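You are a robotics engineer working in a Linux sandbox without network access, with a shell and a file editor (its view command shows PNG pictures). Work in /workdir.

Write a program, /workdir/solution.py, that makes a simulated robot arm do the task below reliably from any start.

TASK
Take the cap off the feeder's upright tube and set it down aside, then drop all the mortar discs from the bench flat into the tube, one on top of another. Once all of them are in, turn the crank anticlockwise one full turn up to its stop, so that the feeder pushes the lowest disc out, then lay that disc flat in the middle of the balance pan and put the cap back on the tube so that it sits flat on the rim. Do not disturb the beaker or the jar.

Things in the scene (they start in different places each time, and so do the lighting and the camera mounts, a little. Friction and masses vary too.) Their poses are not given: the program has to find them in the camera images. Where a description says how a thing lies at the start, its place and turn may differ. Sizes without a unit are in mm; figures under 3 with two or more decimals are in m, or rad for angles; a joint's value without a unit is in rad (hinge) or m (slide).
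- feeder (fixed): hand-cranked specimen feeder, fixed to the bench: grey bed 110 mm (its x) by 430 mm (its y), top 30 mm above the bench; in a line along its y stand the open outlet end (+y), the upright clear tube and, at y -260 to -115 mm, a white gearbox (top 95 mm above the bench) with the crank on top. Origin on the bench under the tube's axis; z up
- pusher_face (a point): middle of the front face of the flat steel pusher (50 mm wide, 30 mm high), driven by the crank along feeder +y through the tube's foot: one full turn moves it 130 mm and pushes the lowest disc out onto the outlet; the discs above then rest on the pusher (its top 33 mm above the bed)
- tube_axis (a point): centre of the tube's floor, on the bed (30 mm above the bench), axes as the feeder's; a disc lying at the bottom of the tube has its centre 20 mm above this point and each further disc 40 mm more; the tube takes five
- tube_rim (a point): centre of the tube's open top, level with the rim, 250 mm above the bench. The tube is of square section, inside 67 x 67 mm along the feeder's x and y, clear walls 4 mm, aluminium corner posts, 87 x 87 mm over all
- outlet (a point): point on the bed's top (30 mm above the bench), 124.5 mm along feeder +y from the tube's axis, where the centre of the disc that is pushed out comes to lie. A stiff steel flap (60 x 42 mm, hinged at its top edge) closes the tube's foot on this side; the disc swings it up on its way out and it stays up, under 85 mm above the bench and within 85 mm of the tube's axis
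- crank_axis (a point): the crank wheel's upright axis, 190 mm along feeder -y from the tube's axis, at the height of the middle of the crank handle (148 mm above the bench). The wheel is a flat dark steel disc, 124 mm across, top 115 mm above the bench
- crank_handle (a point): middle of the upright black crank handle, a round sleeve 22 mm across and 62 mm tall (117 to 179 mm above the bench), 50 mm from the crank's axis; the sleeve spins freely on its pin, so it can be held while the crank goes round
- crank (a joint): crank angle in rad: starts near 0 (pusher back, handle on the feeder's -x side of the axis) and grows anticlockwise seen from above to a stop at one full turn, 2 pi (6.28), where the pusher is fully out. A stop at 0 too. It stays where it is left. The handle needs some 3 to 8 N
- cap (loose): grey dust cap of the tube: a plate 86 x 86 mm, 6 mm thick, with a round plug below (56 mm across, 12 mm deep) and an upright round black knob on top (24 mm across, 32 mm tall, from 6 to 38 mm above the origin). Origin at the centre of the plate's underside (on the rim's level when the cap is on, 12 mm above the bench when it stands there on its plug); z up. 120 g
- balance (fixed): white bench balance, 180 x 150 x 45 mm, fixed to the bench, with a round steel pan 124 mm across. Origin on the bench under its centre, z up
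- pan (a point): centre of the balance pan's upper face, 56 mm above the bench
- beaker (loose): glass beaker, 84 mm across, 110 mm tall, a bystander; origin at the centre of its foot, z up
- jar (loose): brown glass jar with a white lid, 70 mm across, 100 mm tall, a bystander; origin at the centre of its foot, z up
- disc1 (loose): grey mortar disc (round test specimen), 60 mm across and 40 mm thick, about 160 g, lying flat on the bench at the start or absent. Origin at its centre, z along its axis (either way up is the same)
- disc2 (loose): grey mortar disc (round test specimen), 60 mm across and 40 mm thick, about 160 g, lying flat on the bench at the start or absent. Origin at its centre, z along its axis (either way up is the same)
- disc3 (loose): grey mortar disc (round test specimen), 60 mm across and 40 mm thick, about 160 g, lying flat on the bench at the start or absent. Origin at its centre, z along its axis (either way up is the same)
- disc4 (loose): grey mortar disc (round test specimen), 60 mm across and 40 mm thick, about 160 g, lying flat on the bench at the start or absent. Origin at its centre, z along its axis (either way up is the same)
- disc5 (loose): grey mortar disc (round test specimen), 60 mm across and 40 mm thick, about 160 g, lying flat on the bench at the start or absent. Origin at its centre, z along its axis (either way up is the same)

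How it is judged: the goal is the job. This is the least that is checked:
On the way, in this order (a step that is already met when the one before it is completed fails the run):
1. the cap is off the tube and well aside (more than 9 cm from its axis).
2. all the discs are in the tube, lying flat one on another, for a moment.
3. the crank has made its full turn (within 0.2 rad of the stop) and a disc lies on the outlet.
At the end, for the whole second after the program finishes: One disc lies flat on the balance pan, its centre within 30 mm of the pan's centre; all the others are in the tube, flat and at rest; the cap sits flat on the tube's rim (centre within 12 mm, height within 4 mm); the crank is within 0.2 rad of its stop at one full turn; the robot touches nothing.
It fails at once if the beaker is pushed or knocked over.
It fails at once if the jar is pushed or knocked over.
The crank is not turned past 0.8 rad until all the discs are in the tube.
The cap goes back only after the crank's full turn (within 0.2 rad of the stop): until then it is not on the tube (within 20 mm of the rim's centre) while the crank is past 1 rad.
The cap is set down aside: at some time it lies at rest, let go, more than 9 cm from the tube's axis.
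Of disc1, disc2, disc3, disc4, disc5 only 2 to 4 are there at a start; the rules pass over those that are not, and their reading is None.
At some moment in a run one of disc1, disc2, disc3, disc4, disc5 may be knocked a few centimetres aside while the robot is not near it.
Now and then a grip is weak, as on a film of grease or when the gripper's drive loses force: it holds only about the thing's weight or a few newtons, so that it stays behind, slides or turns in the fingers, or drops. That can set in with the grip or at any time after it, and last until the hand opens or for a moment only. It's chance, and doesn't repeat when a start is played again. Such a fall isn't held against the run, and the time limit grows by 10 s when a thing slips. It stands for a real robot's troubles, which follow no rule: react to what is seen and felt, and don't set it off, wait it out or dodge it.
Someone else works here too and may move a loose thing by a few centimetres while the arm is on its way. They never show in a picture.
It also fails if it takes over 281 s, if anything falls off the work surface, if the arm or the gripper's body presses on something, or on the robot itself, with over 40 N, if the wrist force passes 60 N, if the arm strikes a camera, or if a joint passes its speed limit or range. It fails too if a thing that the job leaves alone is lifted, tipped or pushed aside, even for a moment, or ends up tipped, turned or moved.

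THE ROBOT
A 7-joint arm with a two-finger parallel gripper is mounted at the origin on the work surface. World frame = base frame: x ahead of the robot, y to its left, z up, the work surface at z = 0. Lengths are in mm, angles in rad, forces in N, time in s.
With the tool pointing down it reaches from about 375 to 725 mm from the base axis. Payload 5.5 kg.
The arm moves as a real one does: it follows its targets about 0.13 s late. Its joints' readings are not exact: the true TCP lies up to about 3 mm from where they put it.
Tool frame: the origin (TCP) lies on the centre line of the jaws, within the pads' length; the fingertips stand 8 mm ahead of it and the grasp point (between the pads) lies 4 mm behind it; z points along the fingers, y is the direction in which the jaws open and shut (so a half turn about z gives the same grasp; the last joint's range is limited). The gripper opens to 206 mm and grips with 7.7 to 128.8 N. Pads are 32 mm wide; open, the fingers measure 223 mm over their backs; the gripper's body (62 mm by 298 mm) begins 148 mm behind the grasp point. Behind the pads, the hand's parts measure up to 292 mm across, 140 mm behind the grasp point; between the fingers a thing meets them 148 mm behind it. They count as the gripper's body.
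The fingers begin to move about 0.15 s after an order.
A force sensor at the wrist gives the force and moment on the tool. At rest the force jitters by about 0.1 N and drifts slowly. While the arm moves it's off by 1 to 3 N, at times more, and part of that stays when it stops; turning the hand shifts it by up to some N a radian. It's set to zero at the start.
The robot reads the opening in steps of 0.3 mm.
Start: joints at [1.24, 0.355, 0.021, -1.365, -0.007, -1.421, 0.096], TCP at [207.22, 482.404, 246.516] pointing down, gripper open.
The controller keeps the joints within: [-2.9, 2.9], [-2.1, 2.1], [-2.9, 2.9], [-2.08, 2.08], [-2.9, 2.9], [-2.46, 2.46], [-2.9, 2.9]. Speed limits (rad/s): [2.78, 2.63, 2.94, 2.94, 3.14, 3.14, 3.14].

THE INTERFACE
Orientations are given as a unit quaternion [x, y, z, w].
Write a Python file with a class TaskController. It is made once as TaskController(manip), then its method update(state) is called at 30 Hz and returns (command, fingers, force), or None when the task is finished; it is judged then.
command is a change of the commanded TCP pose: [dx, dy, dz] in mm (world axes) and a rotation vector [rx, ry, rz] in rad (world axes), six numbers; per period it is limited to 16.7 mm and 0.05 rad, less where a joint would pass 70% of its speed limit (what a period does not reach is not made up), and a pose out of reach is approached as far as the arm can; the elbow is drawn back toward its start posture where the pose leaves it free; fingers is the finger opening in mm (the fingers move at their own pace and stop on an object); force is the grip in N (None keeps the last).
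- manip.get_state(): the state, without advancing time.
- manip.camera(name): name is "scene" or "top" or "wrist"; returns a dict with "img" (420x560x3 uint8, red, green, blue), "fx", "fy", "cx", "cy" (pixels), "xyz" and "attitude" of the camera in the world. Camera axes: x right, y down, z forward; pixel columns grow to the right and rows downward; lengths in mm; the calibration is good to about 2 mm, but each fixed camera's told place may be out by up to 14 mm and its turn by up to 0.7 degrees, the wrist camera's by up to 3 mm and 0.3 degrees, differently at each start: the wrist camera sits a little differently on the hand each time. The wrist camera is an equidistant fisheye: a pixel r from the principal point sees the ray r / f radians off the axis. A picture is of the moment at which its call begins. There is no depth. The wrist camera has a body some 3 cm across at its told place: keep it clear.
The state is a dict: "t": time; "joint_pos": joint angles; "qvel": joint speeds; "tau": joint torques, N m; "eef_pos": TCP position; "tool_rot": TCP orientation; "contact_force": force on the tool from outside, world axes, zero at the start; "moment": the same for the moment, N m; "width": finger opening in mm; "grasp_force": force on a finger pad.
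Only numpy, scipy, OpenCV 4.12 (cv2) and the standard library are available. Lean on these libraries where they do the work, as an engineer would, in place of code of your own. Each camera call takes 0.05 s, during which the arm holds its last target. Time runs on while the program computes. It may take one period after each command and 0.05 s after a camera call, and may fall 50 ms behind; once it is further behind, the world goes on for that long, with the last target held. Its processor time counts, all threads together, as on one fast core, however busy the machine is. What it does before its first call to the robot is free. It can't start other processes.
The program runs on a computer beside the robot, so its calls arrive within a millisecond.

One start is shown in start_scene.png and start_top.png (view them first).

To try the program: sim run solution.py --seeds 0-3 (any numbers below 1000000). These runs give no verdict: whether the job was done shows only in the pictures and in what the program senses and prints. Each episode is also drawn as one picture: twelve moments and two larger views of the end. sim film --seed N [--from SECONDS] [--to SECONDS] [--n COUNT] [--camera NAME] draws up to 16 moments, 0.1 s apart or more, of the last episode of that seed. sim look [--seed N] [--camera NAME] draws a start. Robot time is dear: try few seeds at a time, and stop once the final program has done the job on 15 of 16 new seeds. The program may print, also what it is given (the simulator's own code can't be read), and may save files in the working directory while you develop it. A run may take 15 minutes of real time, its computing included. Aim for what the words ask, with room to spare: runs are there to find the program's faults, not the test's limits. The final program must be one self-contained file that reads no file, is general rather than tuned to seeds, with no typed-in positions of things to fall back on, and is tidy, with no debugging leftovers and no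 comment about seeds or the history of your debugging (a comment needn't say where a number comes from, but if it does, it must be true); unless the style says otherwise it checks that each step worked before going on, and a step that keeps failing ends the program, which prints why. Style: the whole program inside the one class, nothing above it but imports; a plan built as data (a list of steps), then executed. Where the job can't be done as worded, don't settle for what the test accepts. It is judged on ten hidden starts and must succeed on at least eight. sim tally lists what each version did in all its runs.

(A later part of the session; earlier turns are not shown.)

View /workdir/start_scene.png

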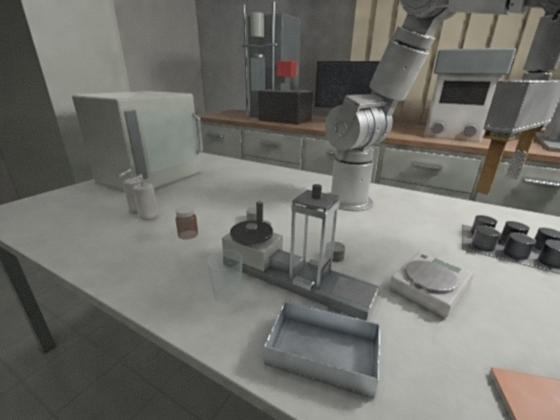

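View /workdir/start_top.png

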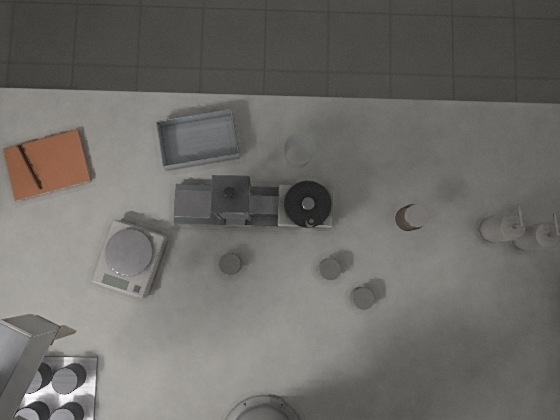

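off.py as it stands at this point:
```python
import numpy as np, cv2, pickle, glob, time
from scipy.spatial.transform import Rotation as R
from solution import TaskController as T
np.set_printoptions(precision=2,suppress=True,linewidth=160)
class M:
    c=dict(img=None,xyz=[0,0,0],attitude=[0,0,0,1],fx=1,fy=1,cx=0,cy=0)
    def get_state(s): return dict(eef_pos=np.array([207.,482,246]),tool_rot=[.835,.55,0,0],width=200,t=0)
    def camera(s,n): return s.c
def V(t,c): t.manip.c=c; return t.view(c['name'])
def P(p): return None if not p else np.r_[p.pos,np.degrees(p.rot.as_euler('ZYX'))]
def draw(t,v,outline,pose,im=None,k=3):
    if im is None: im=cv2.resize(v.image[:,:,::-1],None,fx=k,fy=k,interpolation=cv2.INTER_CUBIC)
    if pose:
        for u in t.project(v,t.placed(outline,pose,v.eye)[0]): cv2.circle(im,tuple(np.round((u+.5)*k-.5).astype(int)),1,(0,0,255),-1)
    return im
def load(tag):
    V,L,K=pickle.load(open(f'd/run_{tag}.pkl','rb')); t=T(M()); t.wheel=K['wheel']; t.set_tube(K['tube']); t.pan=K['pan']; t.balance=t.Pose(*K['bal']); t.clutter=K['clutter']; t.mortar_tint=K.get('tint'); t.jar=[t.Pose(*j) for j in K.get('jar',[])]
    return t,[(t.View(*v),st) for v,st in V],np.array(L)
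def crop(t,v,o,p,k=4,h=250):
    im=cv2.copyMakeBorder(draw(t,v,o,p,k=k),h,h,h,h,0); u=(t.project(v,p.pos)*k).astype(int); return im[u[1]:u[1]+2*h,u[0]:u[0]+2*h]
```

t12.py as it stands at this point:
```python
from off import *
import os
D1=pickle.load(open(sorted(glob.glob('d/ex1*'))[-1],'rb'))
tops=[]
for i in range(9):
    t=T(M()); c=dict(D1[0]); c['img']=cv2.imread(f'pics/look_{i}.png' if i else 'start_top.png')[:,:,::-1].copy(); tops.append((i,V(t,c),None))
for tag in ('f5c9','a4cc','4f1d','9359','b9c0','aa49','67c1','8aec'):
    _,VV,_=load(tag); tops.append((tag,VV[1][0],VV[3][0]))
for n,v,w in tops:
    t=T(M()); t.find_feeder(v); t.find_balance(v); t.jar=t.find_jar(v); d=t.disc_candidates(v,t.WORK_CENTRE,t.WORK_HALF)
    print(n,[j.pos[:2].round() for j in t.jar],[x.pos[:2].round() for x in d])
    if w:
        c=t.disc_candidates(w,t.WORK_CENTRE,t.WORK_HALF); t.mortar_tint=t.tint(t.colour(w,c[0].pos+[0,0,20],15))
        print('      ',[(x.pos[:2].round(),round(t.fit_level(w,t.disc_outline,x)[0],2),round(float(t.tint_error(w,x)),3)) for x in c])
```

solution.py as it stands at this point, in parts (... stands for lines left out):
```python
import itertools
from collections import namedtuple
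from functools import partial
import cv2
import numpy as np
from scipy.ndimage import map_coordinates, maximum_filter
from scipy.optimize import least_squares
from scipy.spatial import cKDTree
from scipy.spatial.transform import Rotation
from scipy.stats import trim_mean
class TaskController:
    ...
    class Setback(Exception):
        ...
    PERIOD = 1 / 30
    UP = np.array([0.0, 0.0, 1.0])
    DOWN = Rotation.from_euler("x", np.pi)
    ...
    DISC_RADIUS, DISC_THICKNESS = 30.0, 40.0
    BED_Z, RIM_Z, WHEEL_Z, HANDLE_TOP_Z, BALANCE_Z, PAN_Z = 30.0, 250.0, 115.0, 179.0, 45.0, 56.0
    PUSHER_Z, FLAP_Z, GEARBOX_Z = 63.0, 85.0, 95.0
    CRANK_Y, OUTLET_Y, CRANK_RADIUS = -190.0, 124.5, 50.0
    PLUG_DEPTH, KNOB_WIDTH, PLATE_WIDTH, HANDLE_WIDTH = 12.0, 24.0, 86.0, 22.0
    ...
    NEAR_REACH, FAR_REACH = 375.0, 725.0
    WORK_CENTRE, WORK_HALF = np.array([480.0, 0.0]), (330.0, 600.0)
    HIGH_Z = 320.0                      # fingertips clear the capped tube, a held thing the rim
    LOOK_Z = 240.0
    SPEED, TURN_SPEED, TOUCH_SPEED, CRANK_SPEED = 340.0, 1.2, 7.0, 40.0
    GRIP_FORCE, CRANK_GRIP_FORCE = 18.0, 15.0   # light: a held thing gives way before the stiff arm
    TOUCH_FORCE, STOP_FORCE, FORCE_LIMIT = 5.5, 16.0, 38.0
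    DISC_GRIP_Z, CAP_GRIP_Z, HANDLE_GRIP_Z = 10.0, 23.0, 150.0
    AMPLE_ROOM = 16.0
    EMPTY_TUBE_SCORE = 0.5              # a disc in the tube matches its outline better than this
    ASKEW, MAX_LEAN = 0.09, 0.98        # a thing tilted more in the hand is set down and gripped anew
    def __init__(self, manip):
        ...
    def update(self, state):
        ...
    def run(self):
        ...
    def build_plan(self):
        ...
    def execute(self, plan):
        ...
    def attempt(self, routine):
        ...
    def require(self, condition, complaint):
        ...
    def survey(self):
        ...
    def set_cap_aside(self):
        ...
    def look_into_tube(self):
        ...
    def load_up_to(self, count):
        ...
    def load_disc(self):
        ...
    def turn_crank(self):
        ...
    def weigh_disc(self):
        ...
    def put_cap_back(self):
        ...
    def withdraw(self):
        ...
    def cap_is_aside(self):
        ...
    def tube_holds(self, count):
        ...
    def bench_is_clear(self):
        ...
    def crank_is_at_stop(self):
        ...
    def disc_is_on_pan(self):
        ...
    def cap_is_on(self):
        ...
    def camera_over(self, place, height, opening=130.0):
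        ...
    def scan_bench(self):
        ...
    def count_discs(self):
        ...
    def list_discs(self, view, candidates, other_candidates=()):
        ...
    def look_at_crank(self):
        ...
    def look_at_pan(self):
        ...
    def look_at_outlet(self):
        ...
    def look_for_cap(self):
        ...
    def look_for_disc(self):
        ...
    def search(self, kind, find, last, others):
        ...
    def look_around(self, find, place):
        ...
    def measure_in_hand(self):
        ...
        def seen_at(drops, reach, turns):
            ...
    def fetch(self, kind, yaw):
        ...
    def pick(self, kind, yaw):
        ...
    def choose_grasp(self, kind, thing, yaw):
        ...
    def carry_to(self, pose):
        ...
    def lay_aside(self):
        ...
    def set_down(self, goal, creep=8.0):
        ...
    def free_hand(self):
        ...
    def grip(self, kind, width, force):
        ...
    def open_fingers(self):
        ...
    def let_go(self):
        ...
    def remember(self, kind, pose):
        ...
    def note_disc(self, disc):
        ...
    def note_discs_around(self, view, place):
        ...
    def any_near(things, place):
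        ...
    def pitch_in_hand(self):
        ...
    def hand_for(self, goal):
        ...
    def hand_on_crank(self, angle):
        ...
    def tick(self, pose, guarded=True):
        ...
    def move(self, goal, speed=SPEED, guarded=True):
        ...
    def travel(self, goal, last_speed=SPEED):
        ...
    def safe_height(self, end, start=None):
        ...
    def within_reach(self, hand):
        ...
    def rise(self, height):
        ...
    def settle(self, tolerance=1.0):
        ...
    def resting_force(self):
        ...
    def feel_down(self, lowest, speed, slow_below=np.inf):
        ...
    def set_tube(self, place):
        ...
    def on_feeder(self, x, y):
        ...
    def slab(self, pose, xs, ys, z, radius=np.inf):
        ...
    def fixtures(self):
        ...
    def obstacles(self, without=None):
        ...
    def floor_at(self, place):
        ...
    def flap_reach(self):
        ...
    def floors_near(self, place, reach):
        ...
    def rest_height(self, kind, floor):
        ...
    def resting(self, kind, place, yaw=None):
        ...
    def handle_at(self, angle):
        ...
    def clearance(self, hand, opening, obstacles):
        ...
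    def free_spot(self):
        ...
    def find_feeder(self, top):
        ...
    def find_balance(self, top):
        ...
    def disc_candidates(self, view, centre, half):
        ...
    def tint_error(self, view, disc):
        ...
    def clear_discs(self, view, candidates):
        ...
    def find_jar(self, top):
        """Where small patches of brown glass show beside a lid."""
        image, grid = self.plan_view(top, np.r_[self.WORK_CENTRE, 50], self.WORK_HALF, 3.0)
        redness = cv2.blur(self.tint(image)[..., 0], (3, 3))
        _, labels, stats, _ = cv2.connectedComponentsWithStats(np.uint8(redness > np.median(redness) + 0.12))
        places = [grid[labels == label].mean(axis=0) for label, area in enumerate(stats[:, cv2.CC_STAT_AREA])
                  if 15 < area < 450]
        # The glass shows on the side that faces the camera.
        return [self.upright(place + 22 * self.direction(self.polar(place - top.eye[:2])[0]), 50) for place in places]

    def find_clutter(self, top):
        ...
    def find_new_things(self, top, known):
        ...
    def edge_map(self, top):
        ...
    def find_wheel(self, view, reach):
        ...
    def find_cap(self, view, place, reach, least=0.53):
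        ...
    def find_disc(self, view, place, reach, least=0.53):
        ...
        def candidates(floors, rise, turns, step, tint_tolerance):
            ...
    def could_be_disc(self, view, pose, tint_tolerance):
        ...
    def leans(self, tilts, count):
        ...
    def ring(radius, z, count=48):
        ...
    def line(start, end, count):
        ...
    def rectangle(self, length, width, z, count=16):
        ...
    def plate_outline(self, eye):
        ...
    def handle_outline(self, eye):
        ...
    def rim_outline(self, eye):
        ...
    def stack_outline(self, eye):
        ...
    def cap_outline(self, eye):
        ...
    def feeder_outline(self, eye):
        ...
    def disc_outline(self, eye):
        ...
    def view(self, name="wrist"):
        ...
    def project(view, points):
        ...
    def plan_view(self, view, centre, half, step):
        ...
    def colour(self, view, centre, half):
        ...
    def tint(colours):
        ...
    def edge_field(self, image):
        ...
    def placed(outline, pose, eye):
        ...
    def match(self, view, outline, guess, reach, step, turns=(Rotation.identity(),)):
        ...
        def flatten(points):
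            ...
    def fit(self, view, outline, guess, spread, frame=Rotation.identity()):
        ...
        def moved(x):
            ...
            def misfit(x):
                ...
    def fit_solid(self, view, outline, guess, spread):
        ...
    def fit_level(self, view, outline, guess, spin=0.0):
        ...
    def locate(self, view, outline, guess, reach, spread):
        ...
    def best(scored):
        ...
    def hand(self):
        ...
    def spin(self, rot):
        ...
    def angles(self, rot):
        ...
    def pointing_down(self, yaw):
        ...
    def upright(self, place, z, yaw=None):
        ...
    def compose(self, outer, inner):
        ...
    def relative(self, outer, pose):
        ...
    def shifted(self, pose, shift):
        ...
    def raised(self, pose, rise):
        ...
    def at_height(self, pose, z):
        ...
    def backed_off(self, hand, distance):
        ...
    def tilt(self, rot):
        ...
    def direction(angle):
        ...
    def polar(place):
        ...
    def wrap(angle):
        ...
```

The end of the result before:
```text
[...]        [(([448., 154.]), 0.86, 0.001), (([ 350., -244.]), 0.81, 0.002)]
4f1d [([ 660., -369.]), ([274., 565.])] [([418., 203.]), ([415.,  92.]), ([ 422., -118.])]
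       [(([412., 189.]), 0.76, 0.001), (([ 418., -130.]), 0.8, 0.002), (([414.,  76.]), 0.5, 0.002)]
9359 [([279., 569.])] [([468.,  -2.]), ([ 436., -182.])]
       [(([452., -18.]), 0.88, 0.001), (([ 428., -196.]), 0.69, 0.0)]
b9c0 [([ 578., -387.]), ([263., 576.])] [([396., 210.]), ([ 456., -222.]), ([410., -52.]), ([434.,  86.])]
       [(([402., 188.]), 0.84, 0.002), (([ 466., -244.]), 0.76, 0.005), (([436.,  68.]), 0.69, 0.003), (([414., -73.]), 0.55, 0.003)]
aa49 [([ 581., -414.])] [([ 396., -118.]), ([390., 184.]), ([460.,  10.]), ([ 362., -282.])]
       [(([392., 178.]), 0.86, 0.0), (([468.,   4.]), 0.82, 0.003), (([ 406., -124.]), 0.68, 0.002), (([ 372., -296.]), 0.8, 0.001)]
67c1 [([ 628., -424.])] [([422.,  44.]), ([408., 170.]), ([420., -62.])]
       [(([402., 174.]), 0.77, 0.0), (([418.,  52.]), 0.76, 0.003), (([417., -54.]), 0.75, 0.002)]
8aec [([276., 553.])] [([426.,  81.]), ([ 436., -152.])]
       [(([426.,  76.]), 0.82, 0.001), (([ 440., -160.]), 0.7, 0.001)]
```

```bash
cd /workdir; cat > t15.py <<'E'
from off import *
exec(open('t12.py').read().split('for n,v,w')[0])
for n,v,w in tops:
    t=T(M()); im,g=t.plan_view(v,np.r_[480,0,50],t.WORK_HALF,3.); r=cv2.blur(t.tint(im)[...,0],(3,3)); r-=np.median(r)
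    J=(g[...,0]>480)&(g[...,1]<-280)&(g[...,0]<740); Dz=(g[...,0]<520)&(abs(g[...,1])<320)&(g[...,0]>280)
    print(n,'jar max %.2f'%r[J].max(),[(r[J]>k).sum() for k in (.08,.1,.12)],'disc zone max %.3f'%r[Dz].max())
E
python3 t15.py | sed 's/np.int64//g'
```

```text
0 jar max 0.15 [(168), (129), (89)] disc zone max 0.014
1 jar max 0.21 [(205), (175), (143)] disc zone max 0.014
2 jar max 0.17 [(188), (157), (105)] disc zone max 0.029
3 jar max 0.20 [(230), (201), (173)] disc zone max 0.029
4 jar max 0.16 [(192), (160), (117)] disc zone max 0.027
5 jar max 0.21 [(206), (175), (150)] disc zone max 0.043
6 jar max 0.11 [(90), (10), (0)] disc zone max 0.038
7 jar max 0.15 [(174), (132), (91)] disc zone max 0.041
8 jar max 0.21 [(215), (181), (152)] disc zone max 0.021
f5c9 jar max 0.20 [(198), (169), (147)] disc zone max 0.015
a4cc jar max 0.27 [(238), (208), (186)] disc zone max 0.033
4f1d jar max 0.19 [(199), (170), (132)] disc zone max 0.037
9359 jar max 0.10 [(57), (0), (0)] disc zone max 0.042
b9c0 jar max 0.16 [(188), (157), (107)] disc zone max 0.035
aa49 jar max 0.20 [(204), (178), (148)] disc zone max 0.037
67c1 jar max 0.15 [(204), (167), (130)] disc zone max 0.026
8aec jar max 0.10 [(98), (0), (0)] disc zone max 0.037
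```

```bash
cd /workdir; cat > e.py <<'EOF'
exec(open('edit1.py').read())
rep("np.median(redness) + 0.12","np.median(redness) + 0.075")
rep("if 15 < area < 450]","if 25 < area < 450]")
rep("""50) for place in places]""","""50) for place in places
                if np.linalg.norm(place - self.start_pose.pos[:2]) > 160]""")
save()
EOF
python3 e.py; python3 t12.py | sed 's/array//g' | grep -v '^  ' | cut -c1-45; sed -n '/^    def pick(/,/# -* finding things/p' solution.py
```

```bash
cd /workdir; sed -n '/# -* finding things/,$p' solution.py; awk 'length>120{print FILENAME": "FNR": "length}' solution.py
```

```text
0 [([ 566., -360.])] [([454., 124.]), ([ 436.
1 [([ 613., -362.])] [([438.,  36.]), ([ 372.
2 [([ 574., -391.])] [([396., 210.]), ([ 457.
3 [([ 643., -391.])] [([416., 229.]), ([418.,
4 [([ 623., -421.])] [([440.,  56.]), ([428.,
5 [([ 565., -414.])] [([390., 190.]), ([ 388.
6 [([ 662., -334.])] [([428., 104.]), ([ 438.
7 [([ 574., -386.])] [([420., 242.]), ([402.,
8 [([ 556., -426.])] [([452.,  78.]), ([ 388.
f5c9 [([ 616., -420.])] [([480.,   4.]), ([48
a4cc [([ 562., -418.])] [([438., 158.]), ([ 3
4f1d [([ 658., -372.])] [([418., 203.]), ([41
9359 [([ 650., -369.])] [([468.,  -2.]), ([ 4
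b9c0 [([ 574., -391.])] [([396., 210.]), ([ 4
aa49 [([ 581., -416.])] [([ 396., -118.]), ([
67c1 [([ 627., -428.])] [([422.,  44.]), ([40
8aec [([ 656., -358.])] [([426.,  81.]), ([ 4
    def pick(self, kind, yaw):
        """Comes down on the cap or the next disc, looking again from just above it, and grips it."""
        thing, find = (self.discs[-1], self.find_disc) if kind == "disc" else (self.cap, self.find_cap)
        for _ in range(3):
            hand, width, opening, room = self.choose_grasp(kind, thing, yaw)
            self.opening = opening
            yield from self.travel(self.raised(hand, 36 + 25 * np.sin(self.tilt(thing.rot))),
                                   self.SPEED if room > 12 else 100)
            yield from self.settle(2.0)
            # The fingers hide and shade part of it now, and a tilted thing may not show at all.
            seen = width != self.PLATE_WIDTH and find(self.view(), thing.pos[:2], 50, 0.42)
            seen = seen or (self.tilt(thing.rot) > 0.15 and thing)
            self.require(seen, f"the {kind} is not under the hand")
            moved, turned = seen.pos - thing.pos, self.tilt(thing.rot.inv() * seen.rot)
            thing = seen
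            self.remember(kind, thing)
            if np.linalg.norm(moved) < 10 and turned < 0.25:
                break
            yield from self.rise(thing.pos[2] + 110)
        else:
            raise self.Setback(f"the {kind} keeps moving")
        hand = self.Pose(hand.pos + moved, hand.rot)
        yield from self.move(self.raised(hand, 30), 80)
        if room < 8 or self.tilt(thing.rot) > 0.01:     # a tilted thing's height is only roughly known
            yield from self.feel_down(hand.pos[2], 10)
        else:
            yield from self.move(hand, 80)
        yield from self.settle(1.5)
        yield from self.grip(kind, width, self.GRIP_FORCE)
        self.in_hand = self.relative(self.hand(), thing)

    def choose_grasp(self, kind, thing, yaw):
        """(hand pose, width gripped, opening, room around the hand), preferably near a yaw."""
        axis, tilt = thing.rot.apply(self.UP), self.tilt(thing.rot)
        if kind == "disc":
            axis, width = np.copysign(1, axis[2]) * axis, 2 * self.DISC_RADIUS
        else:
            width = self.KNOB_WIDTH if axis[2] > 0.5 else self.PLATE_WIDTH
        if tilt > 0.15:     # the jaws close along a level line
            headings = np.arctan2(axis[1], axis[0]) + np.array([0, np.pi])
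            leans = [0, 0.25, -0.25, 0.5, -0.5] + [tilt, -tilt] * int(tilt < 0.7)
        else:
            headings = (yaw + np.arange(24) * np.pi / 12 if kind == "disc"
                        else self.spin(thing.rot) + np.arange(4) * np.pi / 2)
            leans = [0, 0.12, -0.12, 0.24, -0.24]
        options = []
        for heading, lean in itertools.product(headings, leans):
            rot = Rotation.from_euler("ZY", [heading, lean]) * self.DOWN
            askew = np.arccos(np.clip(-rot.apply(self.UP) @ axis, -1, 1))
            if width == self.KNOB_WIDTH:
                pos = thing.pos + self.CAP_GRIP_Z * axis
            else:
                pos = thing.pos - rot.apply([0, 0, self.DISC_GRIP_Z if askew < 0.3 else 0])
                pos[2] = max(pos[2], self.floor_at(thing.pos[:2]) + 11)
            hand = self.Pose(pos - rot.apply([0, self.jaw_line, 0]), rot)
            if self.within_reach(hand):
                cost = 2 * abs(self.wrap(heading - yaw)) + 3 * abs(lean) + 7 * (askew > self.ASKEW) + 8 * askew
                options += [(cost - margin / 7, hand, width + margin) for margin in (28, 14)]
        obstacles = self.obstacles(thing)
        best, choice = -np.inf, None
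        for cost, hand, opening in sorted(options, key=lambda option: option[0]):
            if self.AMPLE_ROOM - cost <= best:
                break
            room = min(self.clearance(hand, opening, obstacles), self.AMPLE_ROOM)
            if room > 1 and room - cost > best:
                best, choice = room - cost, (hand, width, opening, room)
        self.require(choice, f"no way to grip the {kind}")
        return choice

    def carry_to(self, pose):
        """Brings the held thing to a pose, and makes sure that it still sits upright in the hand."""
        yield from self.travel(self.hand_for(pose))
        self.require((yield from self.measure_in_hand()), f"the {self.held} is not seen in the hand")
        self.require(abs(self.pitch_in_hand()) < self.ASKEW, f"the {self.held} has turned in the hand")

    def lay_aside(self):
        """Sets the held thing down flat on a free part of the bench."""
        spot = self.free_spot()
        yield from self.travel(self.hand_for(self.raised(spot, 35)))
        if abs(self.pitch_in_hand()) < self.MAX_LEAN:
            yield from self.measure_in_hand()
            if abs(self.pitch_in_hand()) > self.ASKEW:
                spot = self.free_spot()
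                yield from self.travel(self.hand_for(self.raised(spot, 35)))
        yield from self.set_down(spot)

    def set_down(self, goal, creep=8.0):
        """Lowers the held thing, the last bit by feel, until it rests at the goal, and lets go."""
        hand = self.hand_for(goal)
        yield from self.move(self.raised(hand, creep + 14), 80)
        yield from self.settle(1.0)
        yield from self.feel_down(hand.pos[2] - 14, self.TOUCH_SPEED, hand.pos[2] + creep)
        if goal.pos[2] == self.RIM_Z:
            self.require(self.hand().pos[2] - hand.pos[2] < 8, "the cap's plug met the rim")
        yield from self.let_go()
        yield from self.rise(hand.pos[2] + 55)

    def free_hand(self):
        """After a setback: puts down what is still held, and comes clear."""
        if self.held in ("disc", "cap"):
            try:
                yield from self.move(self.raised(self.target, 10), 60, guarded=False)
                yield from self.lay_aside()
                return
            except self.Setback as setback:
                print(f"While freeing the hand: {setback}")
        yield from self.let_go()
        rise = np.clip(self.HIGH_Z + 20 - self.target.pos[2], 0, 60)
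        yield from self.move(self.raised(self.target, rise), 120, guarded=False)

    def grip(self, kind, width, force):
        self.approach_opening, self.opening, self.grip_force = self.opening, 0.0, force
        steady = 0
        for _ in range(60):
            yield from self.tick(self.target)
            steady = steady + 1 if self.state["grasp_force"] > 0.7 * force else 0
            if steady > 4 or self.state["width"] < width - 8:
                break
        self.require(abs(self.state["width"] - width) < 4, f"the fingers missed the {kind}")
        self.held, self.held_width = kind, self.state["width"]

    def open_fingers(self):
        """Orders the fingers open, and notes that what they held comes to rest below."""
        if self.held in ("disc", "cap"):
            place = self.compose(self.hand(), self.in_hand).pos[:2]
            self.remember(self.held, self.resting(self.held, place))
            self.let_in += self.held == "disc" and np.linalg.norm(place - self.tube) < 80
        if self.opening == 0:
            self.opening = self.approach_opening
        self.held = None

    def let_go(self):
        self.open_fingers()
        for _ in range(45):
            yield from self.tick(self.target, guarded=False)
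            if self.state["width"] > self.opening - 6:
                break

    def remember(self, kind, pose):
        if kind == "cap":
            self.cap = pose
        else:
            self.discs[-1] = pose

    def note_disc(self, disc):
        self.discs = [old for old in self.discs if not self.any_near([old], disc.pos[:2])] + [disc]

    def note_discs_around(self, view, place):
        for disc in self.clear_discs(view, self.disc_candidates(view, place, 160)):
            self.note_disc(disc)

    @staticmethod
    def any_near(things, place):
        """True if a thing is nearer to a place than a second disc could lie."""
        return any(np.linalg.norm(thing.pos[:2] - place) < 52 for thing in things)

    def pitch_in_hand(self):
        """How far the held thing's axis is turned about the jaws' line."""
        x, _, z = self.in_hand.rot.apply(self.UP)
        return np.arctan2(x, -z) if self.held == "cap" or z < 0 else np.arctan2(-x, z)

    def hand_for(self, goal):
        """The hand pose that puts the held thing at the goal, as upright as the hand can lean."""
        pitch = self.pitch_in_hand()
        lean = np.clip(pitch, -self.MAX_LEAN, self.MAX_LEAN) if abs(pitch) > self.ASKEW else 0.0
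        yaw, left = goal.rot.as_euler("ZYX")[0], abs(pitch - lean) if lean else 0.0
        if self.held == "cap":
            yaw -= 0 if lean else self.spin(self.DOWN * self.in_hand.rot)
            edges = [(28, self.PLUG_DEPTH), (self.PLATE_WIDTH / 2, 0)]
        else:
            edges = [(self.DISC_RADIUS, self.DISC_THICKNESS / 2)]
        lift = max(radius * np.sin(left) + depth * np.cos(left) for radius, depth in edges) - edges[0][1]
        rot = self.pointing_down(yaw) * Rotation.from_euler("y", lean)
        return self.Pose(goal.pos + lift * self.UP - rot.apply(self.in_hand.pos), rot)

    def hand_on_crank(self, angle):
        rot = self.pointing_down(self.feeder_yaw)
        return self.Pose(np.r_[self.handle_at(angle), self.HANDLE_GRIP_Z] - rot.apply([0, self.jaw_line, 0]), rot)

    # ------------------------------------------------------------------ moving

    def tick(self, pose, guarded=True):
        """One period towards a pose, watching the wrist force and the grip."""
        command = np.r_[pose.pos - self.target.pos, (pose.rot * self.target.rot.inv()).as_rotvec()]
        self.target = pose
        yield command
        if not guarded:
            return
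        force = np.asarray(self.state["contact_force"])
        if np.linalg.norm(force) > self.FORCE_LIMIT:
            if self.held == "handle":
                self.open_fingers()
            give = self.hand().pos + 3 * force / np.linalg.norm(force)
            yield from self.tick(self.Pose(give, pose.rot), guarded=False)
            raise self.Setback("the hand met something")
        if self.held and self.state["width"] < self.held_width - 5:
            kind = self.held
            self.open_fingers()
            raise self.Setback(f"the {kind} slipped out of the hand")

    def move(self, goal, speed=SPEED, guarded=True):
        """A smooth move, in bearing and radius about the base so that it keeps within reach."""
        start, end = (np.r_[self.polar(pose.pos[:2]), pose.pos[2], self.angles(pose.rot)] for pose in (self.target, goal))
        span = end - start
        length = np.linalg.norm(span[:3] * [max(start[1], end[1]), 1, 1])
        turn = np.linalg.norm(span[3:] * [1, 2, 2])
        if length < 0.05 and turn < 1e-4:
            return
        duration = max(np.pi / 2 * length / speed, np.pi / 2 * turn / self.TURN_SPEED, np.sqrt(length / 300))
        count = int(duration / self.PERIOD) + 1
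        for i in range(1, count + 1):
            now = start + span * (1 - np.cos(np.pi * i / count)) / 2
            pose = self.Pose(np.r_[now[1] * self.direction(now[0]), now[2]],
                             Rotation.from_euler("ZYX", now[3:]) * self.DOWN)
            yield from self.tick(pose, guarded)

    def travel(self, goal, last_speed=SPEED):
        """Up, across with the hand upright, and down."""
        if np.linalg.norm(goal.pos[:2] - self.target.pos[:2]) > 15 or (goal.rot * self.target.rot.inv()).magnitude() > 0.2:
            height = max(self.safe_height(goal.pos[:2]), goal.pos[2])
            yield from self.rise(height)
            if self.tilt(self.target.rot) > 0.05:
                yield from self.move(self.Pose(self.target.pos, self.pointing_down(self.angles(self.target.rot)[0])))
            yield from self.move(self.Pose(np.r_[goal.pos[:2], height], self.pointing_down(self.angles(goal.rot)[0])))
            if height > goal.pos[2] + 1:
                yield from self.settle(6.0)
        yield from self.move(goal, last_speed)

    def safe_height(self, end, start=None):
        """The TCP height at which the fingers, their load and the hand's body clear a way."""
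        ends = [self.polar(xy) for xy in (self.target.pos[:2] if start is None else start, end)]
        way = [radius * self.direction(bearing) for bearing, radius in np.linspace(*ends, 40)]
        obstacles = self.obstacles()
        distance = cKDTree(way).query(obstacles[:, :2])[0]
        beside, below = {"disc": (65, 62), "cap": (90, 62)}.get(self.held, (125, 30))
        return max(np.max(obstacles[distance < beside, 2], initial=50) + below,
                   np.max(obstacles[distance < 190, 2], initial=0) - 110)

    def within_reach(self, hand):
        """The wrist is in reach, not twisted to its limit, and not stretched in line with the forearm."""
        bearing, radius = self.polar(self.backed_off(hand, 400).pos[:2])
        return (max(self.NEAR_REACH, np.hypot(*hand.pos[:2]) - 130) < radius < self.FAR_REACH
                and abs(self.wrap(self.angles(hand.rot)[0] - bearing)) < 2.3)

    def rise(self, height):
        if height > self.target.pos[2]:
            yield from self.move(self.at_height(self.target, height))

    def settle(self, tolerance=1.0):
        """Waits until the arm is at its target, and makes up for what the controller has cut short."""
        goal = self.target
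        for _ in range(3):
            misses = []
            for _ in range(42):
                yield from self.tick(goal)
                hand = self.hand()
                misses.append(np.r_[hand.pos - goal.pos, (hand.rot * goal.rot.inv()).as_rotvec()])
                recent = np.array(misses[-4:])
                if (len(recent) == 4 and np.linalg.norm(recent[:, :3], axis=1).max() < tolerance
                        and np.abs(recent[:, 3:]).max() < 0.008 * max(tolerance, 1)):
                    return
            miss = np.mean(misses[-15:], axis=0)
            if np.linalg.norm(miss[:3]) < 1.5 and np.abs(miss[3:]).max() < 0.008:
                return
            self.target = self.Pose(goal.pos + miss[:3], Rotation.from_rotvec(miss[3:]) * goal.rot)
            if np.linalg.norm(self.state["contact_force"]) > self.STOP_FORCE:
                break
            yield from self.move(goal, 100)
        self.target = self.hand()
        raise self.Setback("the arm does not reach its target")

    def resting_force(self):
        samples = []
        for _ in range(4):
            yield from self.tick(self.target)
            samples.append(self.state["contact_force"])
        return np.median(samples, axis=0)

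    def feel_down(self, lowest, speed, slow_below=np.inf):
        """Creeps down to a height; True, with the pressure taken off, if it touches before."""
        rest = yield from self.resting_force()
        while self.state["eef_pos"][2] > lowest + 1 and self.target.pos[2] > lowest - 3:
            hurry = 3 if self.target.pos[2] > slow_below else 1
            yield from self.tick(self.raised(self.target, -hurry * speed * self.PERIOD))
            if self.state["contact_force"][2] - rest[2] > self.TOUCH_FORCE:
                yield from self.tick(self.at_height(self.target, self.state["eef_pos"][2] + 1.5), guarded=False)
                return True
        yield from self.tick(self.at_height(self.target, lowest))
        return False

    # ------------------------------------------------------------------ the bench as known

    def set_tube(self, place):
        self.tube = place
        x, y = self.tube - self.wheel
        self.feeder_yaw = self.wrap(np.arctan2(y, x) - np.pi / 2)

    def on_feeder(self, x, y):
        return self.tube + x * self.direction(self.feeder_yaw) + y * self.direction(self.feeder_yaw + np.pi / 2)

    def slab(self, pose, xs, ys, z, radius=np.inf):
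        """Points over a rectangle of a thing's own frame, cut round at a radius."""
        x, y = np.meshgrid(*[np.linspace(low, high, int((high - low) / 8) + 2) for low, high in (xs, ys)])
        return pose.pos + pose.rot.apply(np.dstack([x, y, 0 * x + z])[np.hypot(x, y) <= radius])

    def fixtures(self):
        """Points on top of the feeder and the balance."""
        feeder = self.upright(self.tube, 0)
        return np.vstack([
            self.slab(feeder, (-55, 55), (-260, 170), self.BED_Z),
            self.slab(feeder, (-55, 55), (-260, -115), self.GEARBOX_Z),
            self.slab(feeder, (-25, 25), (-115, -35), self.PUSHER_Z),
            self.slab(feeder, (-30, 30), (35, self.flap_reach()), self.FLAP_Z),
            *[self.slab(feeder, (-44, 44), (-44, 44), z) for z in (80, 160, self.RIM_Z)],
            self.slab(self.upright(self.wheel, 0), (-62, 62), (-62, 62), self.WHEEL_Z, 63),
            self.slab(self.upright(self.handle_at(self.crank_angle), 0), (-11, 11), (-11, 11), self.HANDLE_TOP_Z + 3),
            self.slab(self.balance, (-90, 90), (-75, 75), 0),
            self.slab(self.upright(self.pan, 0), (-62, 62), (-62, 62), self.PAN_Z, 63)])

    def obstacles(self, without=None):
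        """Points on top of everything on the bench, except the given thing and the held one."""
        parts = [self.fixtures(), np.c_[self.clutter, np.full(len(self.clutter), 110.0)]]
        for disc in self.discs[:-1] if self.held == "disc" else self.discs:
            if disc is not without:
                parts += [self.slab(disc, (-30, 30), (-30, 30), z, 32) for z in (-20, 20)]
        if self.cap and self.cap is not without and self.held != "cap":
            parts += [self.slab(self.cap, (-half, half), (-half, half), z) for half, z in ((43, 6), (12, 38), (22, -12))]
        return np.vstack(parts)

    def floor_at(self, place):
        """The height at which a thing comes to rest that falls on a place."""
        x, y, _ = self.relative(self.upright(self.tube, 0), self.upright(place, 0)).pos
        u, v, _ = self.relative(self.balance, self.upright(place, 0)).pos
        floors = [(max(abs(x), abs(y)) < 44, self.RIM_Z),
                  (np.linalg.norm(place - self.wheel) < 62, self.WHEEL_Z),
                  (abs(x) < 55 and -260 < y < -115, self.GEARBOX_Z),
                  (abs(x) < 25 and -115 < y < 0, self.PUSHER_Z),
                  (abs(x) < 30 and 0 < y < self.flap_reach() + 15, self.FLAP_Z),
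                  (abs(x) < 55 and -260 < y < 170, self.BED_Z),
                  (np.linalg.norm(place - self.pan) < 62, self.PAN_Z),
                  (abs(u) < 90 and abs(v) < 75, self.BALANCE_Z)]
        return next((z for inside, z in floors if inside), 0.0)

    def flap_reach(self):
        """How far along the feeder the flap stands out: it swings up once the crank is turned."""
        return 85.0 if self.crank_angle > 1 else 44.0

    def floors_near(self, place, reach):
        steps = np.linspace(-reach, reach, 9)
        return sorted({self.floor_at(place + offset) for offset in itertools.product(steps, steps)})

    def rest_height(self, kind, floor):
        if kind == "disc":
            return floor + self.DISC_THICKNESS / 2
        return floor if floor == self.RIM_Z else floor + self.PLUG_DEPTH

    def resting(self, kind, place, yaw=None):
        return self.upright(place, self.rest_height(kind, self.floor_at(place)), yaw)

    def handle_at(self, angle):
        return self.wheel + self.CRANK_RADIUS * self.direction(self.feeder_yaw + np.pi + angle)

    def clearance(self, hand, opening, obstacles):
        """Least distance from the obstacles to the hand and the space it comes down through."""
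        local = hand.rot.inv().apply(obstacles - hand.pos)
        finger_y = opening / 2 + 5
        # x, y, half length, half width and leading z of the fingers, body, camera and wrist
        blocks = [(0, finger_y, 16, 5, 8), (0, -finger_y, 16, 5, 8), (0, 0, 31, 149, -144),
                  (55, -22, 35, 22, -228), (0, 0, 70, 70, -280)]
        return min(np.linalg.norm(np.maximum(np.c_[np.abs(local[:, :2] - (x, y)) - (dx, dy), local[:, 2] - z], 0),
                                  axis=1).min() for x, y, dx, dy, z in blocks)

    def free_spot(self):
        """A pose for the held thing on the open bench, with room for the hand that puts it there."""
        obstacles = self.obstacles()
        spots = np.array([radius * self.direction(bearing) for radius in np.arange(self.NEAR_REACH + 55, 640, 20)
                          for bearing in np.arange(-1.0, 1.0, 0.04)])
        room = cKDTree(obstacles[:, :2]).query(spots)[0]
        merit = np.minimum(room, 120) - 0.1 * np.linalg.norm(spots - self.target.pos[:2], axis=1)
        for index in np.argsort(-merit)[:60]:
            for turn in (0, 1, -1, 2, -2, 3, -3) if room[index] > 65 else ():
                spot = self.resting(self.held, spots[index], self.feeder_yaw + turn * np.pi / 4)
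                hand = self.hand_for(spot)
                if self.within_reach(hand) and self.clearance(hand, self.approach_opening, obstacles) > 30:
                    return spot
        raise self.Setback("no free place on the bench")

    # ------------------------------------------------------------------ finding things in pictures
```

```text
    # ------------------------------------------------------------------ finding things in pictures

    def find_feeder(self, top):
        """The wheel is the dark one of the large round plates; the cap stands at a known distance."""
        plates = self.match(top, self.plate_outline, self.upright(self.WORK_CENTRE, self.WHEEL_Z), self.WORK_HALF, 2.5)
        wheel = min((pose for score, pose in plates[:6] if score > 0.6), default=None,
                    key=lambda pose: self.colour(top, pose.pos, 45).mean())
        self.require(wheel, "the crank wheel is not seen")
        self.wheel = wheel.pos[:2]
        options = []
        for yaw in np.arange(-np.pi, np.pi, 0.03):
            tube = self.wheel - self.CRANK_Y * self.direction(yaw + np.pi / 2)
            knob = self.colour(top, np.r_[tube, self.RIM_Z + 38], 8).mean()
            score, pose = self.match(top, self.feeder_outline, self.upright(tube, 0, yaw), 3, 2.5)[0]
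            options.append((score - knob / 200, pose.pos[:2]))
        self.set_tube(max(options, key=lambda option: option[0])[1])

    def find_balance(self, top):
        plates = self.match(top, self.plate_outline, self.upright(self.WORK_CENTRE, self.PAN_Z), self.WORK_HALF, 2.5)
        pans = [pose for score, pose in plates if score > 0.45 and np.linalg.norm(pose.pos[:2] - self.wheel) > 120]
        self.require(pans, "the balance is not seen")
        self.pan = pans[0].pos[:2]
        turns = [Rotation.from_euler("z", yaw) for yaw in np.arange(0, np.pi, 0.06)]
        self.balance = self.match(top, lambda eye: self.rectangle(180, 150, 0),
                                  self.upright(self.pan, self.BALANCE_Z), 35, 2.5, turns)[0][1]

    def disc_candidates(self, view, centre, half):
        """What might be discs flat on the open bench: round, no brighter than it and of about its tint."""
        fixed = cKDTree(self.fixtures()[:, :2])
        bench = self.colour(view, np.r_[centre, 0], np.min(half))
        top_face = lambda eye: self.ring(self.DISC_RADIUS, 0)
        discs = []
        for score, face in self.match(view, top_face, self.upright(centre, self.DISC_THICKNESS), half, 2.0):
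            place, colour = face.pos[:2], self.colour(view, face.pos, 18)
            if (score > 0.42 and 0.4 < colour.mean() / bench.mean() < 1.0
                    and -0.02 < self.tint(colour)[0] - self.tint(bench)[0] < 0.08
                    and self.NEAR_REACH - 100 < np.hypot(*place) < self.FAR_REACH
                    and fixed.query(place)[0] > 20 and not self.any_near(discs + self.jar, place)):
                score, disc = self.match(view, self.disc_outline, self.resting("disc", place), 6, 1.5)[0]
                if score > 0.44:
                    discs.append(disc)
        return discs

    def tint_error(self, view, disc):
        return np.linalg.norm(self.tint(self.colour(view, disc.pos + 20 * self.UP, 12)) - self.mortar_tint)

    def clear_discs(self, view, candidates):
        """Those candidates that have both a disc's outline and the mortar's tint."""
        fits = [self.fit_level(view, self.disc_outline, disc) for disc in candidates]
        return [disc for score, disc in fits if score - 6 * self.tint_error(view, disc) > 0.5]

    def find_jar(self, top):
        """Where small patches of brown glass show beside a lid."""
        image, grid = self.plan_view(top, np.r_[self.WORK_CENTRE, 50], self.WORK_HALF, 3.0)
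        redness = cv2.blur(self.tint(image)[..., 0], (3, 3))
        _, labels, stats, _ = cv2.connectedComponentsWithStats(np.uint8(redness > np.median(redness) + 0.075))
        places = [grid[labels == label].mean(axis=0) for label, area in enumerate(stats[:, cv2.CC_STAT_AREA])
                  if 25 < area < 450]
        # The glass shows on the side that faces the camera.
        return [self.upright(place + 22 * self.direction(self.polar(place - top.eye[:2])[0]), 50) for place in places
                if np.linalg.norm(place - self.start_pose.pos[:2]) > 160]

    def find_clutter(self, top):
        """Places where the top picture shows edges that belong to none of the known things."""
        strength, grid = self.edge_map(top)
        points = grid[::2, ::2][strength[::2, ::2] > 0.55]
        known = np.vstack([self.fixtures(), *[self.slab(disc, (-30, 30), (-30, 30), 0, 32) for disc in self.discs]])
        return points[cKDTree(known[:, :2]).query(points)[0] > 60]

    def find_new_things(self, top, known):
        """Places where the top picture has edges that it had not at the start, the clearest first."""
        strength, grid = self.edge_map(top)
        new = np.maximum(strength - cv2.dilate(self.edge_map(self.first_top)[0], np.ones((2, 2))) - 0.2, 0)
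        for thing in known:
            new[np.linalg.norm(grid - thing.pos[:2], axis=2) < 65] = 0
        new = cv2.GaussianBlur(new, (0, 0), 7)
        peaks = (new == maximum_filter(new, 31)) & (new > 0.015)
        return [place for place in grid[peaks][np.argsort(-new[peaks])]
                if np.hypot(*place) < self.FAR_REACH + 30 and np.linalg.norm(place - self.start_pose.pos[:2]) > 120]

    def edge_map(self, top):
        image, grid = self.plan_view(top, np.r_[self.WORK_CENTRE, 50], self.WORK_HALF, 3.0)
        return np.linalg.norm(self.edge_field(image), axis=2), grid + self.top_shift

    def find_wheel(self, view, reach):
        score, wheel = self.locate(view, self.plate_outline, self.upright(self.wheel, self.WHEEL_Z), reach,
                                   (5, 5, 5, 0, 0, 0))
        self.require(score > 0.5, "the crank wheel is not seen")
        return wheel.pos[:2]

    def find_cap(self, view, place, reach, least=0.53):
        """The cap near a place: level if it can be, else leaning, or overturned on its knob."""
        spins = [Rotation.from_euler("z", yaw) for yaw in np.arange(-np.pi / 4, np.pi / 4, 0.06)]
        knobs = []
        for floor in self.floors_near(place, reach):
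            guess = self.upright(place, self.rest_height("cap", floor) + 38)
            knobs += [(score + 0.1 * (self.floor_at(knob.pos[:2]) == floor), self.raised(knob, -38)) for score, knob in
                      self.match(view, lambda eye: self.ring(12, 0), guess, reach, 1.0)[:8]
                      if score > 0.4 and self.colour(view, knob.pos, 7).mean() < 0.8 * self.colour(view, knob.pos, 30).mean()]
        guesses = [cap for _, cap in sorted(knobs, key=lambda knob: -knob[0])[:8]]
        fits = []
        if guesses:
            _, cap = self.best(self.match(view, self.cap_outline, guess, 6, 1.0, spins)[0] for guess in guesses)
            level = self.fit_level(view, self.cap_outline, cap, 0.1)
            free = self.fit_solid(view, self.cap_outline, cap, (5, 5, 8, 0.1, 0.1, 0.1))
            if max(level[0], free[0]) > least:
                tilted = free[0] > level[0] and self.tilt(free[1].rot) > 0.07
                return free[1] if tilted else level[1]
            leaning = [lean * spin for lean in self.leans((0.15, 0.3, 0.45), 12) for spin in spins[::2]]
            _, cap = self.best(self.match(view, self.cap_outline, self.raised(guess, 8), 22, 1.5, leaning)[0]
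                               for guess in guesses[:2])
            fits.append(self.fit_solid(view, self.cap_outline, cap, (5, 5, 12, 0.1, 0.1, 0.1)))
        overturned = [Rotation.from_euler("ZY", [yaw, 2.34]) for yaw in np.arange(0, 2 * np.pi, 0.1)]
        for _, cap in self.match(view, self.cap_outline, self.upright(place, 35, 0), reach, 1.5, overturned)[:2]:
            _, cap = self.match(view, self.cap_outline, cap._replace(rot=Rotation.identity()), 6, 1.0, overturned)[0]
            fits.append(self.fit_solid(view, self.cap_outline, cap, (5, 5, 0, 0.05, 0.05, 0.1)))
        score, cap = self.best(fits)
        return cap if score > 0.38 else None

    def find_disc(self, view, place, reach, least=0.53):
        """The disc near a place: flat if it can be, else on its side, leaning, or lodged on the rim."""
        floors = self.floors_near(place, reach)

        def candidates(floors, rise, turns, step, tint_tolerance):
            found = []
            for floor in floors:
                peaks = self.match(view, self.disc_outline, self.upright(place, floor + rise), reach, step, turns)
                found += [(score - np.linalg.norm(pose.pos[:2] - place) / 600, pose) for score, pose in peaks[:8]
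                          if self.floor_at(pose.pos[:2]) == floor and self.could_be_disc(view, pose, tint_tolerance)]
            return [pose for _, pose in sorted(found, key=lambda item: -item[0])[:3]]

        fits = []
        for pose in candidates([z for z in floors if z < self.RIM_Z], 20, [Rotation.identity()], 1.0, 0.045):
            _, pose = self.match(view, self.disc_outline, pose, 5, 1.0)[0]
            score, pose = self.fit_level(view, self.disc_outline, pose)
            if score > 0.63:
                return pose
            if score > least - 0.03:
                fits.append((score + 0.15, pose))
        low, rim = [z for z in floors if z <= self.PAN_Z], [z for z in floors if z == self.RIM_Z]
        lying, leaning = self.leans([np.pi / 2], 24)[:12], self.leans((0.4, 0.75, 1.1), 16)
        for floors, rise, turns, spread, bonus in ((low, 30, lying, (5, 5, 1, 0, 0, 0.15), 0.05),
                                                   (low, 34, leaning, (5, 5, 4, 0.15, 0.15, 0.15), 0.0),
                                                   (rim, 10, lying + leaning, (5, 5, 8, 0.15, 0.15, 0.15), 0.08)):
            for pose in candidates(floors, rise, turns, 1.5, 0.022):
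                nudges = [Rotation.from_rotvec(v) for v in itertools.product(*[{-s, 0, s} for s in spread[3:]])]
                _, pose = self.match(view, self.disc_outline, pose, 7, 1.0, nudges)[0]
                score, pose = self.fit_solid(view, self.disc_outline, pose, spread)
                fits.append((score + bonus, pose))
        score, disc = self.best(fits)
        return disc if score > 0.56 else None

    def could_be_disc(self, view, pose, tint_tolerance):
        """Rules out what has not the mortar's tint, the jar, the cap and the stack in the tube."""
        return (self.tint_error(view, pose) < tint_tolerance
                and not self.any_near(self.jar, pose.pos[:2]) and np.linalg.norm(pose.pos - self.cap.pos) > 30
                and (np.linalg.norm(pose.pos[:2] - self.tube) > 60 or pose.pos[2] > self.RIM_Z))

    def leans(self, tilts, count):
        return [Rotation.from_rotvec(tilt * np.r_[self.direction(2 * np.pi * i / count), 0])
                for tilt in tilts for i in range(count)]

    # ------------------------------------------------------------------ outlines
    # An outline is an array of rows (point, tangent) in the thing's own frame. Each is a function
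    # of where the camera is in that frame.

    @staticmethod
    def ring(radius, z, count=48):
        a = np.arange(count) * 2 * np.pi / count
        return np.c_[radius * np.cos(a), radius * np.sin(a), np.full(count, z), -np.sin(a), np.cos(a), 0 * a]

    @staticmethod
    def line(start, end, count):
        along = np.subtract(end, start) / np.linalg.norm(np.subtract(end, start))
        return np.c_[np.linspace(start, end, count + 2)[1:-1], np.tile(along, (count, 1))]

    def rectangle(self, length, width, z, count=16):
        corners = [(x * length / 2, y * width / 2, z) for x, y in ((1, 1), (-1, 1), (-1, -1), (1, -1))]
        return np.vstack([self.line(corners[i - 1], corners[i], count) for i in range(4)])

    def plate_outline(self, eye):
        return self.ring(62, 0, 96)

    def handle_outline(self, eye):
        return np.vstack([self.ring(11, 0, 32), self.ring(5.5, 2, 20)])

    def rim_outline(self, eye):
        return np.vstack([self.rectangle(84, 84, 0, 24), self.rectangle(72, 72, 0, 12)])

    def stack_outline(self, eye):
        """The top disc in the tube: only the arcs towards the corners, which no wall resembles."""
        ring = self.ring(self.DISC_RADIUS - 0.4, self.DISC_THICKNESS / 2, 96)
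        return ring[np.abs(ring[:, :2]).min(axis=1) > 10]

    def cap_outline(self, eye):
        """The plate with the knob's top or, from below, with the plug's end."""
        side = self.PLATE_WIDTH - 0.6      # the edges are chamfered
        if eye[2] > 0:
            return np.vstack([self.rectangle(side, side, 6), self.ring(12, 38, 32)])
        return np.vstack([self.rectangle(side, side, 0), self.ring(28, -self.PLUG_DEPTH, 40)])

    def feeder_outline(self, eye):
        bed = [self.line((x, -115, self.BED_Z), (x, 170, self.BED_Z), 30) for x in (-55, 55)]
        return np.vstack([*bed, self.line((-55, 170, self.BED_Z), (55, 170, self.BED_Z), 14),
                          self.rectangle(86, 86, self.RIM_Z + 6)])

    def disc_outline(self, eye):
        """The face that looks at the camera, and the edges of the side as far as it shows."""
        radius, half = self.DISC_RADIUS - 0.6, self.DISC_THICKNESS / 2      # the edges are chamfered
        parts = []
        for sign in (1, -1):
            ring = self.ring(radius, sign * half, 64)
            parts.append(ring if sign * eye[2] > half else ring[ring[:, :2] @ eye[:2] / radius > radius + 18])
        across = np.hypot(*eye[:2])
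        count = int(13 * across / np.linalg.norm(eye))
        if across > radius and count > 3:
            for sign in (1, -1):
                x, y = radius * self.direction(np.arctan2(eye[1], eye[0]) + sign * np.arccos(radius / across))
                parts.append(self.line((x, y, -half), (x, y, half), count))
        return np.vstack(parts)

    # ------------------------------------------------------------------ outline matching

    def view(self, name="wrist"):
        camera = self.manip.camera(name)
        return self.View(camera["img"], np.array(camera["xyz"], float),
                         Rotation.from_quat(camera["attitude"]).as_matrix(),
                         np.array([camera["fx"], camera["fy"]]), np.array([camera["cx"], camera["cy"]]),
                         name == "wrist")

    @staticmethod
    def project(view, points):
        ray = (points - view.eye) @ view.axes
        if view.fisheye:
            off_axis = np.hypot(ray[..., 0], ray[..., 1]) + 1e-9
            scale = np.arctan2(off_axis, ray[..., 2]) / off_axis
        else:
            scale = 1 / ray[..., 2]
        return view.centre + view.focal * ray[..., :2] * scale[..., None]

    def plan_view(self, view, centre, half, step):
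        """The picture redrawn to scale on a level plane, and the world x, y of its pixels."""
        nx, ny = (np.broadcast_to(half, 2) / step).astype(int)
        grid = centre[:2] + step * np.dstack(np.meshgrid(np.arange(-nx, nx + 1), np.arange(-ny, ny + 1)))
        pixels = self.project(view, np.dstack([grid, np.full(grid.shape[:2], centre[2])]))
        return cv2.remap(view.image, pixels.astype(np.float32), None, cv2.INTER_LINEAR,
                         borderMode=cv2.BORDER_REPLICATE), grid

    def colour(self, view, centre, half):
        return trim_mean(self.plan_view(view, centre, half, half / 7)[0].reshape(-1, 3), 0.3)

    @staticmethod
    def tint(colours):
        """Red against blue and green against both, whatever the brightness."""
        return np.log(np.float32(colours) + 15) @ np.float32([[1, -0.5], [0, 1], [-1, -0.5]])

    def edge_field(self, image):
        """Edges of brightness or tint as doubled-angle vectors, of length near 1 where they are clear."""
        smooth = np.dstack([cv2.GaussianBlur(np.log(np.float32(image) + 15).mean(2), (0, 0), 0.8),
                            cv2.GaussianBlur(2 * self.tint(image), (0, 0), 1.2)])
        gx, gy = cv2.Sobel(smooth, -1, 1, 0, scale=1 / 8), cv2.Sobel(smooth, -1, 0, 1, scale=1 / 8)
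        xx, yy, xy = (gx * gx).sum(2), (gy * gy).sum(2), (gx * gy).sum(2)
        return np.dstack([xx - yy, 2 * xy]) / (xx + yy + 0.015 ** 2)[..., None]

    @staticmethod
    def placed(outline, pose, eye):
        rows = outline(pose.rot.inv().apply(eye - pose.pos))
        return pose.pos + pose.rot.apply(rows[:, :3]), pose.rot.apply(rows[:, 3:])

    def match(self, view, outline, guess, reach, step, turns=(Rotation.identity(),)):
        """Slides an outline over a level plane about a guess; (score, pose) pairs, best first."""
        def flatten(points):
            rays = points - view.eye
            return (view.eye + rays * (guess.pos[2] - view.eye[2]) / rays[:, 2:] - guess.pos)[:, :2]

        shapes = []
        for turn in turns:
            points, tangents = self.placed(outline, self.Pose(guess.pos, turn * guess.rot), view.eye)
            flat = flatten(points)
            along = flatten(points + tangents) - flat
            doubled = 2 * np.arctan2(along[:, 1], along[:, 0])
            shapes.append((np.round(flat / step).astype(int), -np.c_[np.cos(doubled), np.sin(doubled)] / len(flat)))
        margin = np.max([np.abs(cells).max(axis=0) for cells, _ in shapes], axis=0) + 2
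        image, grid = self.plan_view(view, guess.pos, reach + (margin + 0.01) * step, step)
        field = self.edge_field(image)
        scores, usual = [], np.mean([len(cells) for cells, _ in shapes])
        for cells, weights in shapes:
            template = np.zeros((*(2 * margin[::-1] + 1), 2), np.float32)
            np.add.at(template, tuple((cells + margin).T[::-1]), weights)
            # Above the score of chance, a turn that shows more outline explains more.
            scores.append(0.3 + (cv2.matchTemplate(field, template, cv2.TM_CCORR) - 0.3) * len(cells) / usual)
        best, which = np.max(scores, axis=0), np.argmax(scores, axis=0)
        peaks = sorted(np.argwhere(best == maximum_filter(best, 7)), key=lambda peak: -best[tuple(peak)])
        return [(float(best[i, j]), self.Pose(np.r_[grid[i + margin[1], j + margin[0]], guess.pos[2]],
                                              turns[which[i, j]] * guess.rot)) for i, j in peaks[:40]]

    def fit(self, view, outline, guess, spread, frame=Rotation.identity()):
        """Pulls an outline onto the nearest edges; returns (score, pose).

        spread: how far the guess may be out along and about the frame's axes, 0 for not at all.
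        """
        smooth = cv2.GaussianBlur(np.log(view.image.astype(np.float32).mean(2) + 15), (0, 0), 0.6)
        spread = np.array(spread, float)

        def moved(x):
            change = x * spread
            return self.Pose(guess.pos + frame.apply(change[:3]),
                             Rotation.from_rotvec(frame.apply(change[3:])) * guess.rot)

        x = np.zeros(6)
        for band in (3.0, 2.0, 1.5):
            pose = moved(x)
            points, tangents = self.placed(outline, pose, view.eye)
            own = pose.rot.inv().apply(points - pose.pos)
            pixels = self.project(view, points)
            along = self.project(view, points + tangents) - pixels
            normals = along[:, ::-1] * (1, -1) / np.linalg.norm(along, axis=1, keepdims=True)
            offsets = np.arange(-band - 0.5, band + 0.51, 0.125)
            probes = pixels[:, None] + offsets[:, None] * normals[:, None]
            profile = map_coordinates(smooth, [probes[..., 1], probes[..., 0]], order=3, mode="nearest", prefilter=False)
            slope = np.abs(profile[:, 8:] - profile[:, :-8])
            peak = slope.argmax(axis=1)
            found = (slope.max(axis=1) > 0.015) & (peak > 0) & (peak < slope.shape[1] - 1)
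            if found.sum() < 10:
                break
            edges = (pixels + offsets[4 + peak, None] * normals)[found]

            def misfit(x):
                pose = moved(x)
                pixels = self.project(view, pose.pos + pose.rot.apply(own[found]))
                gaps = np.sum((pixels - edges) * normals[found], axis=1) / 0.4
                return np.r_[np.sign(gaps) * np.sqrt(np.log1p(gaps ** 2)), x]    # Cauchy loss on the gaps only

            x = least_squares(misfit, x, max_nfev=10).x
        pose = moved(x)
        return self.match(view, outline, pose, 1, np.linalg.norm(pose.pos - view.eye) / view.focal[0] * 0.8)[0][0], pose

    def fit_solid(self, view, outline, guess, spread):
        """As fit, for a plain opaque thing: edges that show inside its outline count against it."""
        score, pose = self.fit(view, outline, guess, spread)
        pixels = np.round(self.project(view, self.placed(outline, pose, view.eye)[0])).astype(np.int32)
        inside = np.zeros(view.image.shape[:2], np.uint8)
        cv2.fillConvexPoly(inside, cv2.convexHull(pixels), 1)
        for pixel in pixels:
            cv2.circle(inside, pixel.tolist(), 4, 0, -1)
        if not inside.any():
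            return 0.0, pose
        x, y, width, height = cv2.boundingRect(inside)
        window = np.s_[y:y + height, x:x + width]
        strength = np.linalg.norm(self.edge_field(view.image[window]), axis=2)
        return score - 0.7 * max(strength[inside[window] > 0].mean() - 0.15, 0), pose

    def fit_level(self, view, outline, guess, spin=0.0):
        """As fit, for a thing that rests at a known height; the camera's own height may be out."""
        score, pose = self.fit(view, outline, guess, (5, 5, 3, 0, 0, spin))
        return score, self.at_height(pose, guess.pos[2])

    def locate(self, view, outline, guess, reach, spread):
        return self.fit(view, outline, self.match(view, outline, guess, reach, 1.0)[0][1], spread)

    @staticmethod
    def best(scored):
        return max(scored, key=lambda item: item[0], default=(0.0, None))

    # ------------------------------------------------------------------ poses

    def hand(self):
        return self.Pose(np.array(self.state["eef_pos"], float), Rotation.from_quat(self.state["tool_rot"]))

    def spin(self, rot):
        """The yaw of a square thing, to within a quarter turn."""
        return self.wrap(4 * rot.as_euler("ZYX")[0]) / 4

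    def angles(self, rot):
        """Yaw, pitch and roll of a hand orientation, all zero when it points straight down."""
        return (rot * self.DOWN).as_euler("ZYX")

    def pointing_down(self, yaw):
        return Rotation.from_euler("z", yaw) * self.DOWN

    def upright(self, place, z, yaw=None):
        yaw = self.feeder_yaw if yaw is None else yaw
        return self.Pose(np.r_[place, z].astype(float), Rotation.from_euler("z", yaw))

    def compose(self, outer, inner):
        return self.Pose(outer.pos + outer.rot.apply(inner.pos), outer.rot * inner.rot)

    def relative(self, outer, pose):
        return self.Pose(outer.rot.inv().apply(pose.pos - outer.pos), outer.rot.inv() * pose.rot)

    def shifted(self, pose, shift):
        return self.Pose(pose.pos + np.r_[shift, 0], pose.rot)

    def raised(self, pose, rise):
        return self.Pose(pose.pos + rise * self.UP, pose.rot)

    def at_height(self, pose, z):
        return self.raised(pose, z - pose.pos[2])

    def backed_off(self, hand, distance):
        return self.Pose(hand.pos - distance * hand.rot.apply(self.UP), hand.rot)

    def tilt(self, rot):
        return np.arccos(np.clip(abs(rot.apply(self.UP)[2]), 0, 1))

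    @staticmethod
    def direction(angle):
        return np.array([np.cos(angle), np.sin(angle)])

    @staticmethod
    def polar(place):
        return np.array([np.arctan2(place[1], place[0]), np.hypot(*place)])

    @staticmethod
    def wrap(angle):
        return (angle + np.pi) % (2 * np.pi) - np.pi
solution.py: 612: 122
solution.py: 628: 123
solution.py: 736: 121
solution.py: 895: 126
solution.py: 1116: 121
```

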